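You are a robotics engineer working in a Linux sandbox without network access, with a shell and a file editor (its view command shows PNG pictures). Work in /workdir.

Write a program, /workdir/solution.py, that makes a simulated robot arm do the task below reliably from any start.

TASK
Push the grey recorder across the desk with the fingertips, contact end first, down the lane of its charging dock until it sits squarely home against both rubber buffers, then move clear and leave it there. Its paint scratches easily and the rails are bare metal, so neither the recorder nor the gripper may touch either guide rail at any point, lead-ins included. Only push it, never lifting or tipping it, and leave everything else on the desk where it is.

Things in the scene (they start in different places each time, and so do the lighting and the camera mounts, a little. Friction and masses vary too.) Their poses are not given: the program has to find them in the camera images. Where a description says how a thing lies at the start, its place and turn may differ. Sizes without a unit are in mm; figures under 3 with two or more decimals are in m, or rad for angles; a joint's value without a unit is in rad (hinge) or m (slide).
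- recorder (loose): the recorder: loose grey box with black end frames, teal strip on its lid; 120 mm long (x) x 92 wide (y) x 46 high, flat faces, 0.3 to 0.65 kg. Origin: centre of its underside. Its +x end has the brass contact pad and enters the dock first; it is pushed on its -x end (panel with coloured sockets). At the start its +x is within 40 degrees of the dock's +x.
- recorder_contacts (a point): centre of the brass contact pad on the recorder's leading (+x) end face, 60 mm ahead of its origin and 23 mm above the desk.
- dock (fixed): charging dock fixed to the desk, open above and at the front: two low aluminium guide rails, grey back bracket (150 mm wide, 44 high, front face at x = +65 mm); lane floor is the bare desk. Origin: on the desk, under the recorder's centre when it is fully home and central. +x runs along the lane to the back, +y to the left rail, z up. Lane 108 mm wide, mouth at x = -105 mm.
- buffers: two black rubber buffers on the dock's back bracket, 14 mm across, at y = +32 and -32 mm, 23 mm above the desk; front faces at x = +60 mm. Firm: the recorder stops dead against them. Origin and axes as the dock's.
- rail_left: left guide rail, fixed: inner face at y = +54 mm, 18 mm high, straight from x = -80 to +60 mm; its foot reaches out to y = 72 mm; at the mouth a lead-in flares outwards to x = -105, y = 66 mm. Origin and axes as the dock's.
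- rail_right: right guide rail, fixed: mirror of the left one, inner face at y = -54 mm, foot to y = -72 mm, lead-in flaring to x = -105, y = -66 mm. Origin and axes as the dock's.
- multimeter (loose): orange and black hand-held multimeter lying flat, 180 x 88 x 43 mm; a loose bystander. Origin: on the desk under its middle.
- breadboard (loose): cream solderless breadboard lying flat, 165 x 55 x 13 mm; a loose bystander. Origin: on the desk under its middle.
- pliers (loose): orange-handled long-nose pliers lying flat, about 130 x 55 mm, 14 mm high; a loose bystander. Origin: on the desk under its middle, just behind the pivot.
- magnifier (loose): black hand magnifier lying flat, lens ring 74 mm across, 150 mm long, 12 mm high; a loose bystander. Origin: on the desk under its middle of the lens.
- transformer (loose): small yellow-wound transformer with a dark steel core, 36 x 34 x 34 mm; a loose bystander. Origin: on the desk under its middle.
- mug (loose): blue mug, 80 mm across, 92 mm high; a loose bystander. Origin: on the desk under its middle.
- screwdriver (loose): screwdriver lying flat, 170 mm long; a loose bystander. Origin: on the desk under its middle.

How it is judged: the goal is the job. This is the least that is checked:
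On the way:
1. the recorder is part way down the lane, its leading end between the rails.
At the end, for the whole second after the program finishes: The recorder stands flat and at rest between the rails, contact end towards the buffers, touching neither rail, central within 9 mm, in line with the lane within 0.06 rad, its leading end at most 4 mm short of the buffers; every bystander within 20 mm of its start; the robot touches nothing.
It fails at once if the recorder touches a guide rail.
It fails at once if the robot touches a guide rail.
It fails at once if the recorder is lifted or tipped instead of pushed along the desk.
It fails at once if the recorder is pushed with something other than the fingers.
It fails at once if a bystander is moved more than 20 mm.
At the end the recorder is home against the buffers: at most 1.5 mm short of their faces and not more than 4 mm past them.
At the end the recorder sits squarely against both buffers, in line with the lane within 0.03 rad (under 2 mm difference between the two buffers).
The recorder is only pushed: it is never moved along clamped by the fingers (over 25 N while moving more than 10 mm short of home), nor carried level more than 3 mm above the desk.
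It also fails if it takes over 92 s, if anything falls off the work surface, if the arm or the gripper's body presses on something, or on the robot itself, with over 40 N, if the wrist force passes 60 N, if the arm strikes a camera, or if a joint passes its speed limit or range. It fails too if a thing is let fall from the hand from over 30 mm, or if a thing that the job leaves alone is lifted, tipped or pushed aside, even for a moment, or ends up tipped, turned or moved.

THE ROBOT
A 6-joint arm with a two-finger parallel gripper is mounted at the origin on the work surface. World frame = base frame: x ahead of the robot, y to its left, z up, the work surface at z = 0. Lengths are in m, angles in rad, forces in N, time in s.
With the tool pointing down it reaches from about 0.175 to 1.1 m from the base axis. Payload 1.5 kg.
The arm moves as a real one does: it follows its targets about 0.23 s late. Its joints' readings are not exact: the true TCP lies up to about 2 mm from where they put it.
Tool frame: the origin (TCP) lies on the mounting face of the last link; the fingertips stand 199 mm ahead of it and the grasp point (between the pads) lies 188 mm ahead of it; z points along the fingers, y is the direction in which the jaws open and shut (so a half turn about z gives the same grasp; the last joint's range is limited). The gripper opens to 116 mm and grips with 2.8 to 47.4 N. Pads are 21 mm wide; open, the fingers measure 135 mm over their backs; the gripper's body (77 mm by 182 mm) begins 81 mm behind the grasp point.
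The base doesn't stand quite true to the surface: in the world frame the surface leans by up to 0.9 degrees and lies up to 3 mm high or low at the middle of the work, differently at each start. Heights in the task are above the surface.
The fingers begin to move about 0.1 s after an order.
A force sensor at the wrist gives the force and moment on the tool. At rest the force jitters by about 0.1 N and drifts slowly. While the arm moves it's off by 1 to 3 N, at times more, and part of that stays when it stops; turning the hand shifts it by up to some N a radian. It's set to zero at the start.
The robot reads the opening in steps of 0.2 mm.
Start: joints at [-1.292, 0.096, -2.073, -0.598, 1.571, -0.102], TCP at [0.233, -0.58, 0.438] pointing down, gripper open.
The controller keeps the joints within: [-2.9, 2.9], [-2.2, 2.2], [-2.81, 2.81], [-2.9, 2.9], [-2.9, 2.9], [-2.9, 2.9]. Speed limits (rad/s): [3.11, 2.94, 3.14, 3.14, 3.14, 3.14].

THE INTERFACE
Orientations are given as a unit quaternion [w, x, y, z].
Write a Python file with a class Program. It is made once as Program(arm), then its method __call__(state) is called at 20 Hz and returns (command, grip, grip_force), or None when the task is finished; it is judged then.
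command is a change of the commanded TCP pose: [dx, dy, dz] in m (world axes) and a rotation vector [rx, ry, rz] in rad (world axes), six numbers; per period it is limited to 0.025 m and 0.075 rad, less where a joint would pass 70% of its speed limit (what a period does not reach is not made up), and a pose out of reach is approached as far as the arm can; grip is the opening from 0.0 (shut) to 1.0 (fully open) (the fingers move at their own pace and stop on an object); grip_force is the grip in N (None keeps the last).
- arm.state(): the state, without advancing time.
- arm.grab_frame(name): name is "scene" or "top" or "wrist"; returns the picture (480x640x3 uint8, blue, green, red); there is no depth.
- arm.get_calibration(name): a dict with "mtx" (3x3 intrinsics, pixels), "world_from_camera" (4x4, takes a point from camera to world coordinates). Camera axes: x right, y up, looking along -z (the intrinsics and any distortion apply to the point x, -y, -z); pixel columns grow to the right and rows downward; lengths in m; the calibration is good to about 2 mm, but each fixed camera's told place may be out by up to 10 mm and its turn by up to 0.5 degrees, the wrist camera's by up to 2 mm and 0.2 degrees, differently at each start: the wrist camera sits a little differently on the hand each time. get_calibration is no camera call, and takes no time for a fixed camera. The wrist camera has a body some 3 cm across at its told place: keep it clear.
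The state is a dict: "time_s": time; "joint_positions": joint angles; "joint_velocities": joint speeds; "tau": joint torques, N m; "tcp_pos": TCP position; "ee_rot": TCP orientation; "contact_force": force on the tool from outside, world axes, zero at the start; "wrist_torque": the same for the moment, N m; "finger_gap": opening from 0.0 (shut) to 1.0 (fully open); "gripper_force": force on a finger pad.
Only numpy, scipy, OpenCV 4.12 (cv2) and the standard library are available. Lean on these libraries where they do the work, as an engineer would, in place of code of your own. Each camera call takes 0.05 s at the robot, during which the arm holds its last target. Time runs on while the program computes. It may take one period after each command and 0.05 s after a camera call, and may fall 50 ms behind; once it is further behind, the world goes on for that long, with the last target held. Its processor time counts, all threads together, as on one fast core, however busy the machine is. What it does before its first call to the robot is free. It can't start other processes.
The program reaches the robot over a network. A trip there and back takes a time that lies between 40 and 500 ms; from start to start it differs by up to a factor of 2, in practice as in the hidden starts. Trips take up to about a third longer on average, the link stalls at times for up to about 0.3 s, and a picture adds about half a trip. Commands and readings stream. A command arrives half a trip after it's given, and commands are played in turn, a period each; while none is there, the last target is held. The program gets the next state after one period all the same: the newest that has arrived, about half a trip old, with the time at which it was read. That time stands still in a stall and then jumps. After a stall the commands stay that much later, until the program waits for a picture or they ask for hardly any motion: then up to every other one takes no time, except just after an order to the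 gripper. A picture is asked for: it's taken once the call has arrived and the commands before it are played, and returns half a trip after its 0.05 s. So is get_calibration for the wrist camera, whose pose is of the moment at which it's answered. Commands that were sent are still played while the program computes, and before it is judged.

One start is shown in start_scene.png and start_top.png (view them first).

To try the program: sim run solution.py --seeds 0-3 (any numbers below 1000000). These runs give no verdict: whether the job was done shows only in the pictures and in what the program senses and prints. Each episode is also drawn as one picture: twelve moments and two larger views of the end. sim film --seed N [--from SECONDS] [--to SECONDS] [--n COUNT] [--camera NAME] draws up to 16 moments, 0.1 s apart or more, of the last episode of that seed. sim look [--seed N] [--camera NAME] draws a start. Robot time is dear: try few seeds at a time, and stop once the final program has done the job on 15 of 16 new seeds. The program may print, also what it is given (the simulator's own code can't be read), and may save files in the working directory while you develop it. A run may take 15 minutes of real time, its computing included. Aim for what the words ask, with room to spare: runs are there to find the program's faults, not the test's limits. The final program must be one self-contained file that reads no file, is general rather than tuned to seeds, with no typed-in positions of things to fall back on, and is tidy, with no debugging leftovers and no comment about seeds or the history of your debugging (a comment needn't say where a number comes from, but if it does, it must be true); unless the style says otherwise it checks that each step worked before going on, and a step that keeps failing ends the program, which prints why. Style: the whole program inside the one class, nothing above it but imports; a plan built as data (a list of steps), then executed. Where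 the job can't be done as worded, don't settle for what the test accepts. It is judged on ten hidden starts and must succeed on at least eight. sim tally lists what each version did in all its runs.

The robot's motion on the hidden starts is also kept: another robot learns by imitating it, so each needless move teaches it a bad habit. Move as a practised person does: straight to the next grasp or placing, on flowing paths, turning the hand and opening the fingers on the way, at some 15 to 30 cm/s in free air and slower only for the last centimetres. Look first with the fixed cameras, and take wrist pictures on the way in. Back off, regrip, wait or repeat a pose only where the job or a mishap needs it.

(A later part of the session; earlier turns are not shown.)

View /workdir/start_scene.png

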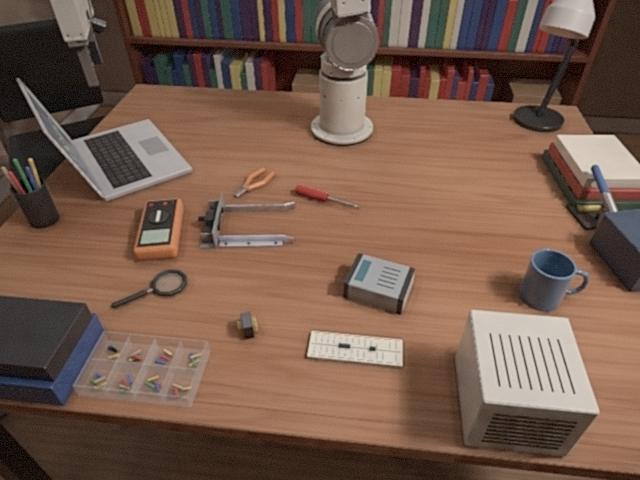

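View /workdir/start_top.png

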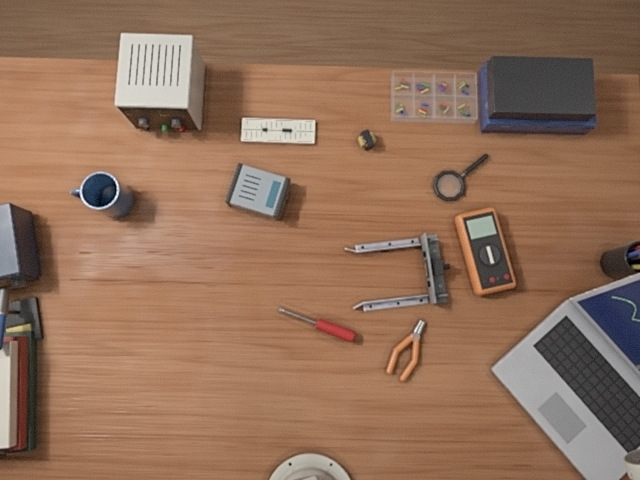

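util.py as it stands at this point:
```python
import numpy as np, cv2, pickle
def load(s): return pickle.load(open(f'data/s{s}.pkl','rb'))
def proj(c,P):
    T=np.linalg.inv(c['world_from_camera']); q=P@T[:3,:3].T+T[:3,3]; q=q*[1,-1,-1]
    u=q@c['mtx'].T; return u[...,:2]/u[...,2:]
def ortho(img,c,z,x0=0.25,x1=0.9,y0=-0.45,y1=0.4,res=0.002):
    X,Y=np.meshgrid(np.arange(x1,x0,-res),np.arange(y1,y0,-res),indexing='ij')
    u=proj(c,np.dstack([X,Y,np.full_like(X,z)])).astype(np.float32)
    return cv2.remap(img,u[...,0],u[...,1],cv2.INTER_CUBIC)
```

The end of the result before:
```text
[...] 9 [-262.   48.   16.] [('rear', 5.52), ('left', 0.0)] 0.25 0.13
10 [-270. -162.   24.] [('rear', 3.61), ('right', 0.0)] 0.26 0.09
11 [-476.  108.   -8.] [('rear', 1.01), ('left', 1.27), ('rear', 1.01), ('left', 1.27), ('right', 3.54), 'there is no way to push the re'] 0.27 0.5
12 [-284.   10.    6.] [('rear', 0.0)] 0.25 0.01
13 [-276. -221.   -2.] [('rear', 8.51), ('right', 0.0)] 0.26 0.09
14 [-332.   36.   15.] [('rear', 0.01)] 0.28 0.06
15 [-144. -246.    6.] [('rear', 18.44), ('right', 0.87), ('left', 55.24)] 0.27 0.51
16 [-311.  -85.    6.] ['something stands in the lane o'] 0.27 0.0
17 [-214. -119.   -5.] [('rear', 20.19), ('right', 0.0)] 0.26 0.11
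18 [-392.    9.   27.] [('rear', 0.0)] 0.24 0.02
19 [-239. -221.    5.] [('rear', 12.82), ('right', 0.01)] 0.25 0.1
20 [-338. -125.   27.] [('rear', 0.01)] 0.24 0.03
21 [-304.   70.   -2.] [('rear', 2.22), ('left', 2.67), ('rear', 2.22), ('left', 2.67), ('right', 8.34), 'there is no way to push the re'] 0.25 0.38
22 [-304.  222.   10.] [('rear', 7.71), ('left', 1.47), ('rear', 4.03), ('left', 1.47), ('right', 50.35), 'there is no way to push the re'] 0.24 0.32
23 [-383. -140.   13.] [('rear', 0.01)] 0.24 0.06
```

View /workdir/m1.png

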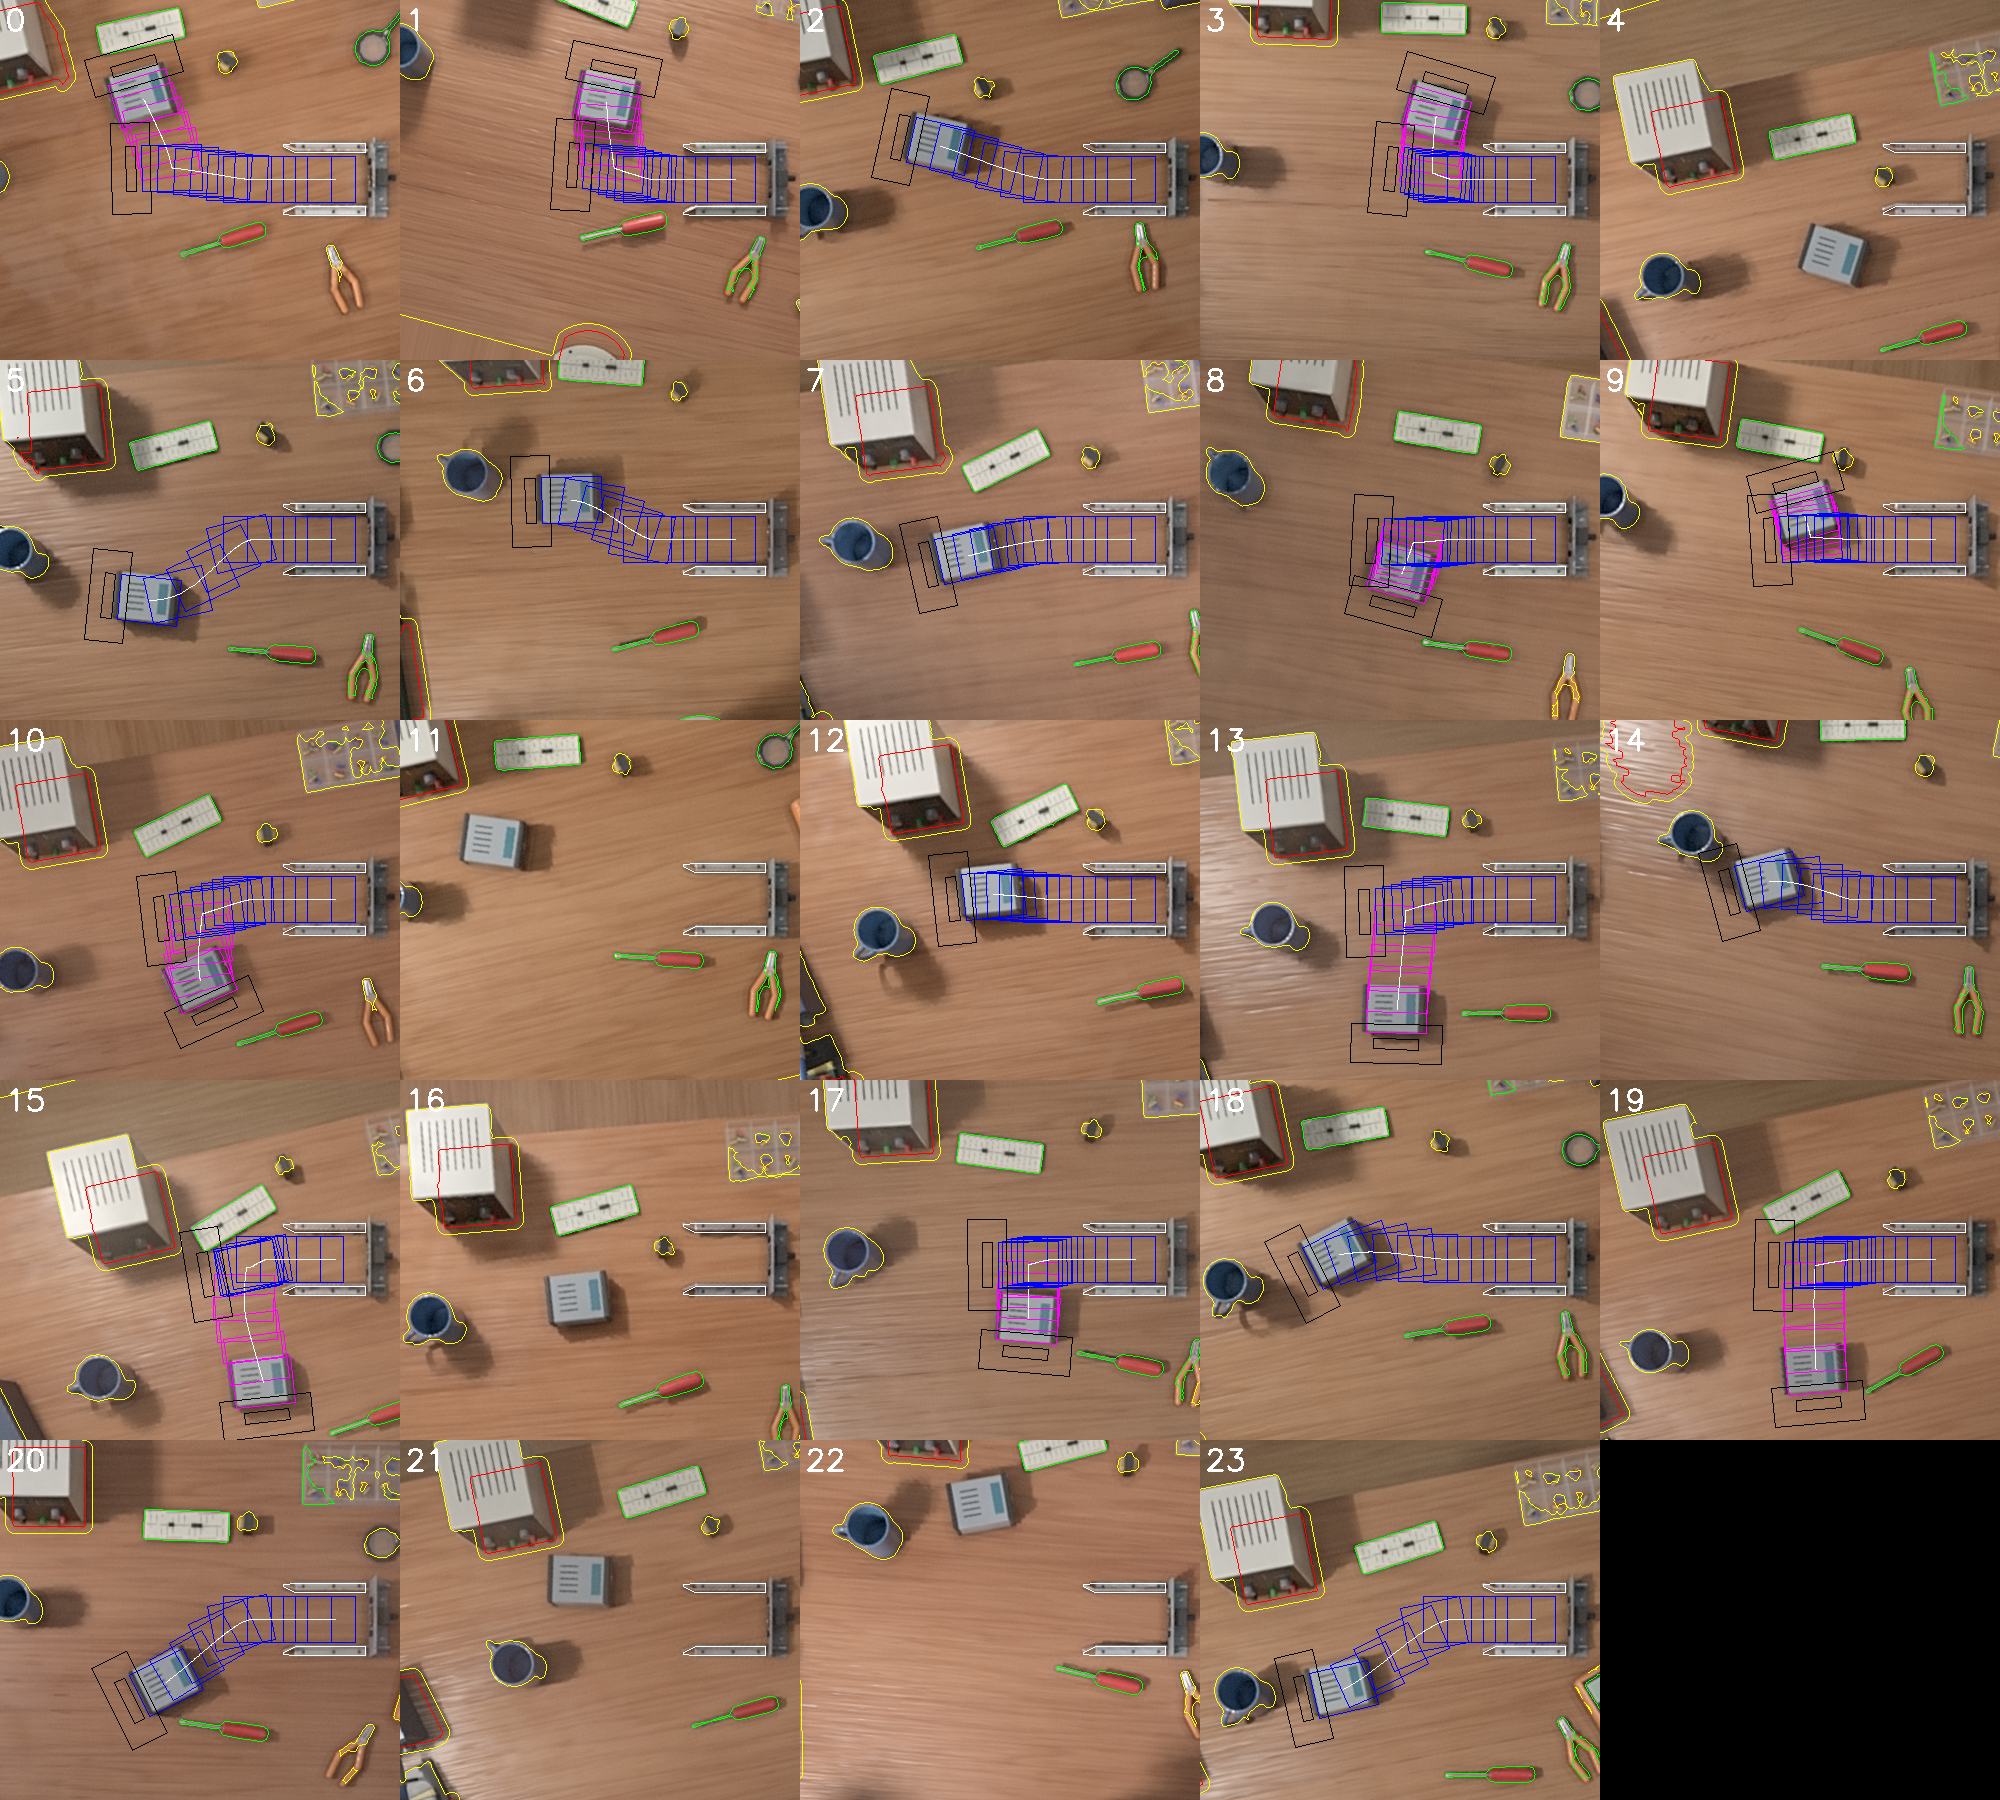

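```bash
cd /workdir; cat > ps.py <<'E'
from util import *
from scipy import ndimage
for s in range(0,24,2):
    d=load(s); out=[]
    def edge(n,h):
        o=ortho(d[n],d[n+'_c'],h,x0=.6,x1=1.1,y0=.1,y1=.6,res=.001).astype(np.float32)
        L=np.log(cv2.GaussianBlur(o,(0,0),1.5)+6); m=((L[...,2]-L[...,0]<.25)&(L.mean(2)>4.9)).astype(np.uint8)
        m=cv2.morphologyEx(m,cv2.MORPH_CLOSE,np.ones((11,11)));m=cv2.morphologyEx(m,cv2.MORPH_OPEN,np.ones((70,70)))
        l,_=ndimage.label(m); m=l==l[230,240]
        r=np.median([np.nonzero(m[:,c])[0].max() for c in range(210,270)]); cs=np.nonzero(m[250])[0]
        return 1.1-r*.001,.6-cs.min()*.001,.6-cs.max()*.001,np.median((L[...,2]-L[...,0])[m])
    hs=[.12,.15]; a=[edge('top',h) for h in hs]; b=[edge('scene',h) for h in hs]
    e=[x[0]-y[0] for x,y in zip(a,b)]; h=hs[0]+.03*e[0]/(e[0]-e[1])
    L=np.log(d['top'][120:400,100:540].astype(float)+6); w=np.median(L[...,2]-L[...,0])
    print(s,round(h,4),np.round(edge('top',h),3),round(a[0][3]/w,2))
E
python3 ps.py; python3 -c "
from util import *
I=[cv2.resize(ortho(load(s)['top'],load(s)['top_c'],0.0,x0=.58,x1=.9,y0=.1,y1=.42,res=.0005),None,fx=1,fy=1) for s in (11,21,22)]
cv2.imwrite('z.png',np.hstack(I))"
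```

View /workdir/z.png

```text
0 0.1546 [0.782 0.406 0.241 0.065] 0.11
2 0.1448 [0.787 0.414 0.266 0.051] 0.09
4 0.135 [0.772 0.408 0.261 0.063] 0.12
6 0.1279 [0.777 0.414 0.267 0.059] 0.1
8 0.1238 [0.787 0.411 0.26  0.07 ] 0.14
10 0.1331 [0.782 0.411 0.263 0.064] 0.12
12 0.1279 [0.783 0.422 0.27  0.047] 0.08
14 0.1323 [0.775 0.428 0.278 0.047] 0.1
16 0.1207 [0.78  0.412 0.26  0.042] 0.07
18 0.1312 [0.782 0.419 0.269 0.046] 0.09
20 0.1295 [0.778 0.411 0.263 0.052] 0.1
22 0.1331 [0.776 0.409 0.26  0.059] 0.11
```

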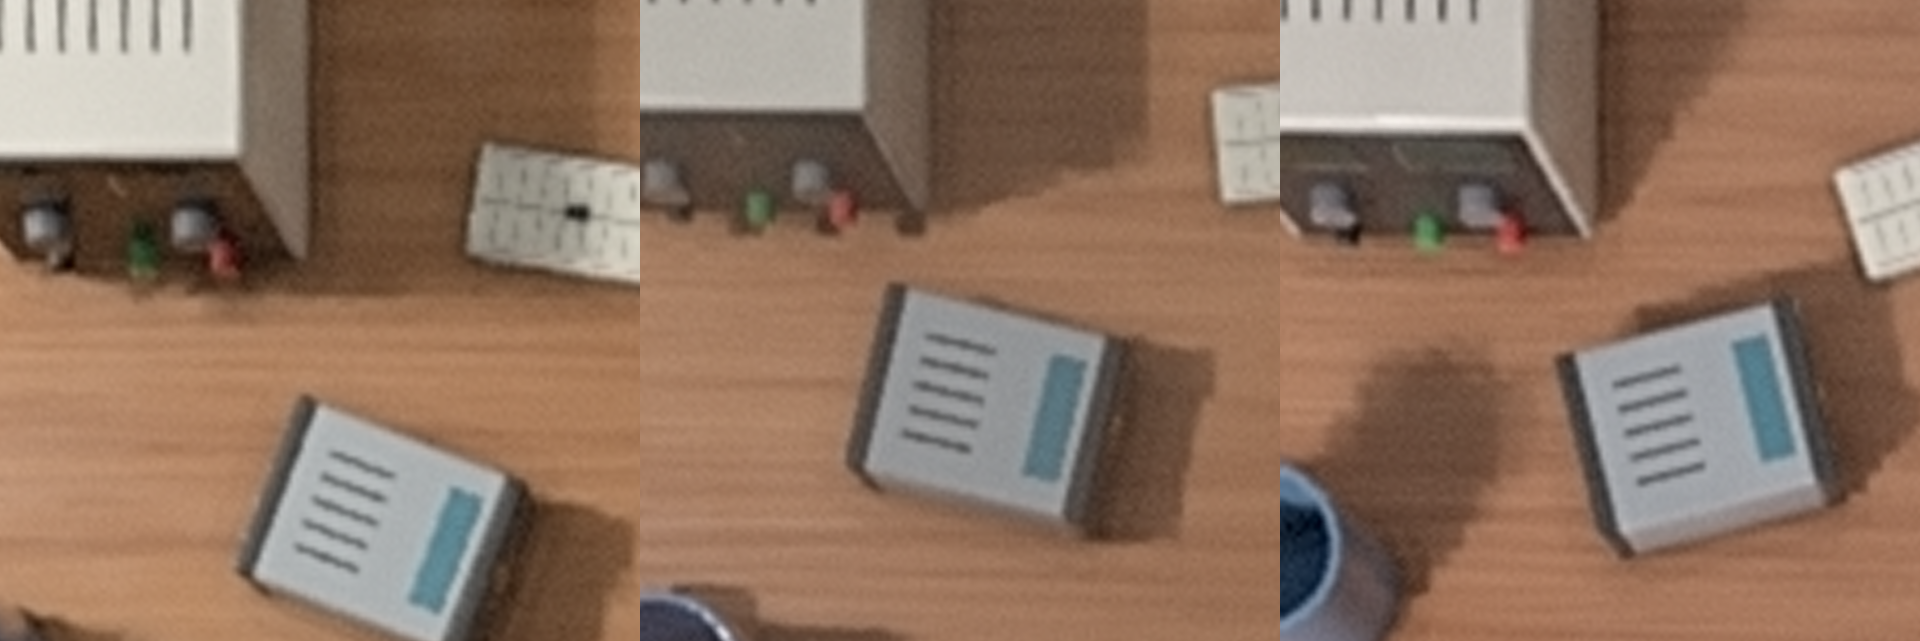

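```bash
cd /workdir; python3 - <<'E'
from util import *
from scipy.spatial.transform import Rotation as R
P=pickle.load(open('data/probe.pkl','rb'))[0]; q=P[3]; c=load(18)['scene_c']
Rm=R.from_quat(q['st']['ee_rot'],scalar_first=True).as_matrix(); t=q['st']['tcp_pos']
def draw(img,c,k,box):
    im=cv2.resize(img,None,fx=k,fy=k,interpolation=cv2.INTER_CUBIC)
    for z,hx,hy,col in ((.107,.0385,.091,(0,0,255)),(.066,.0385,.091,(0,255,0)),(.199,.0105,.038,(255,0,0))):
        u=(proj(c,np.array([(hx,hy,z),(hx,-hy,z),(-hx,-hy,z),(-hx,hy,z)])@Rm.T+t)+.5)*k
        cv2.polylines(im,[u.astype(np.int32)],True,col,1)
    return im[box[0]*k:box[1]*k,box[2]*k:box[3]*k]
a=draw(q['scene'],c,6,(130,290,390,530)); b=draw(q['img'],q['c'],2,(0,480,0,640))
cv2.imwrite('z.png',np.hstack([a,b]))
E
```

View /workdir/z.png

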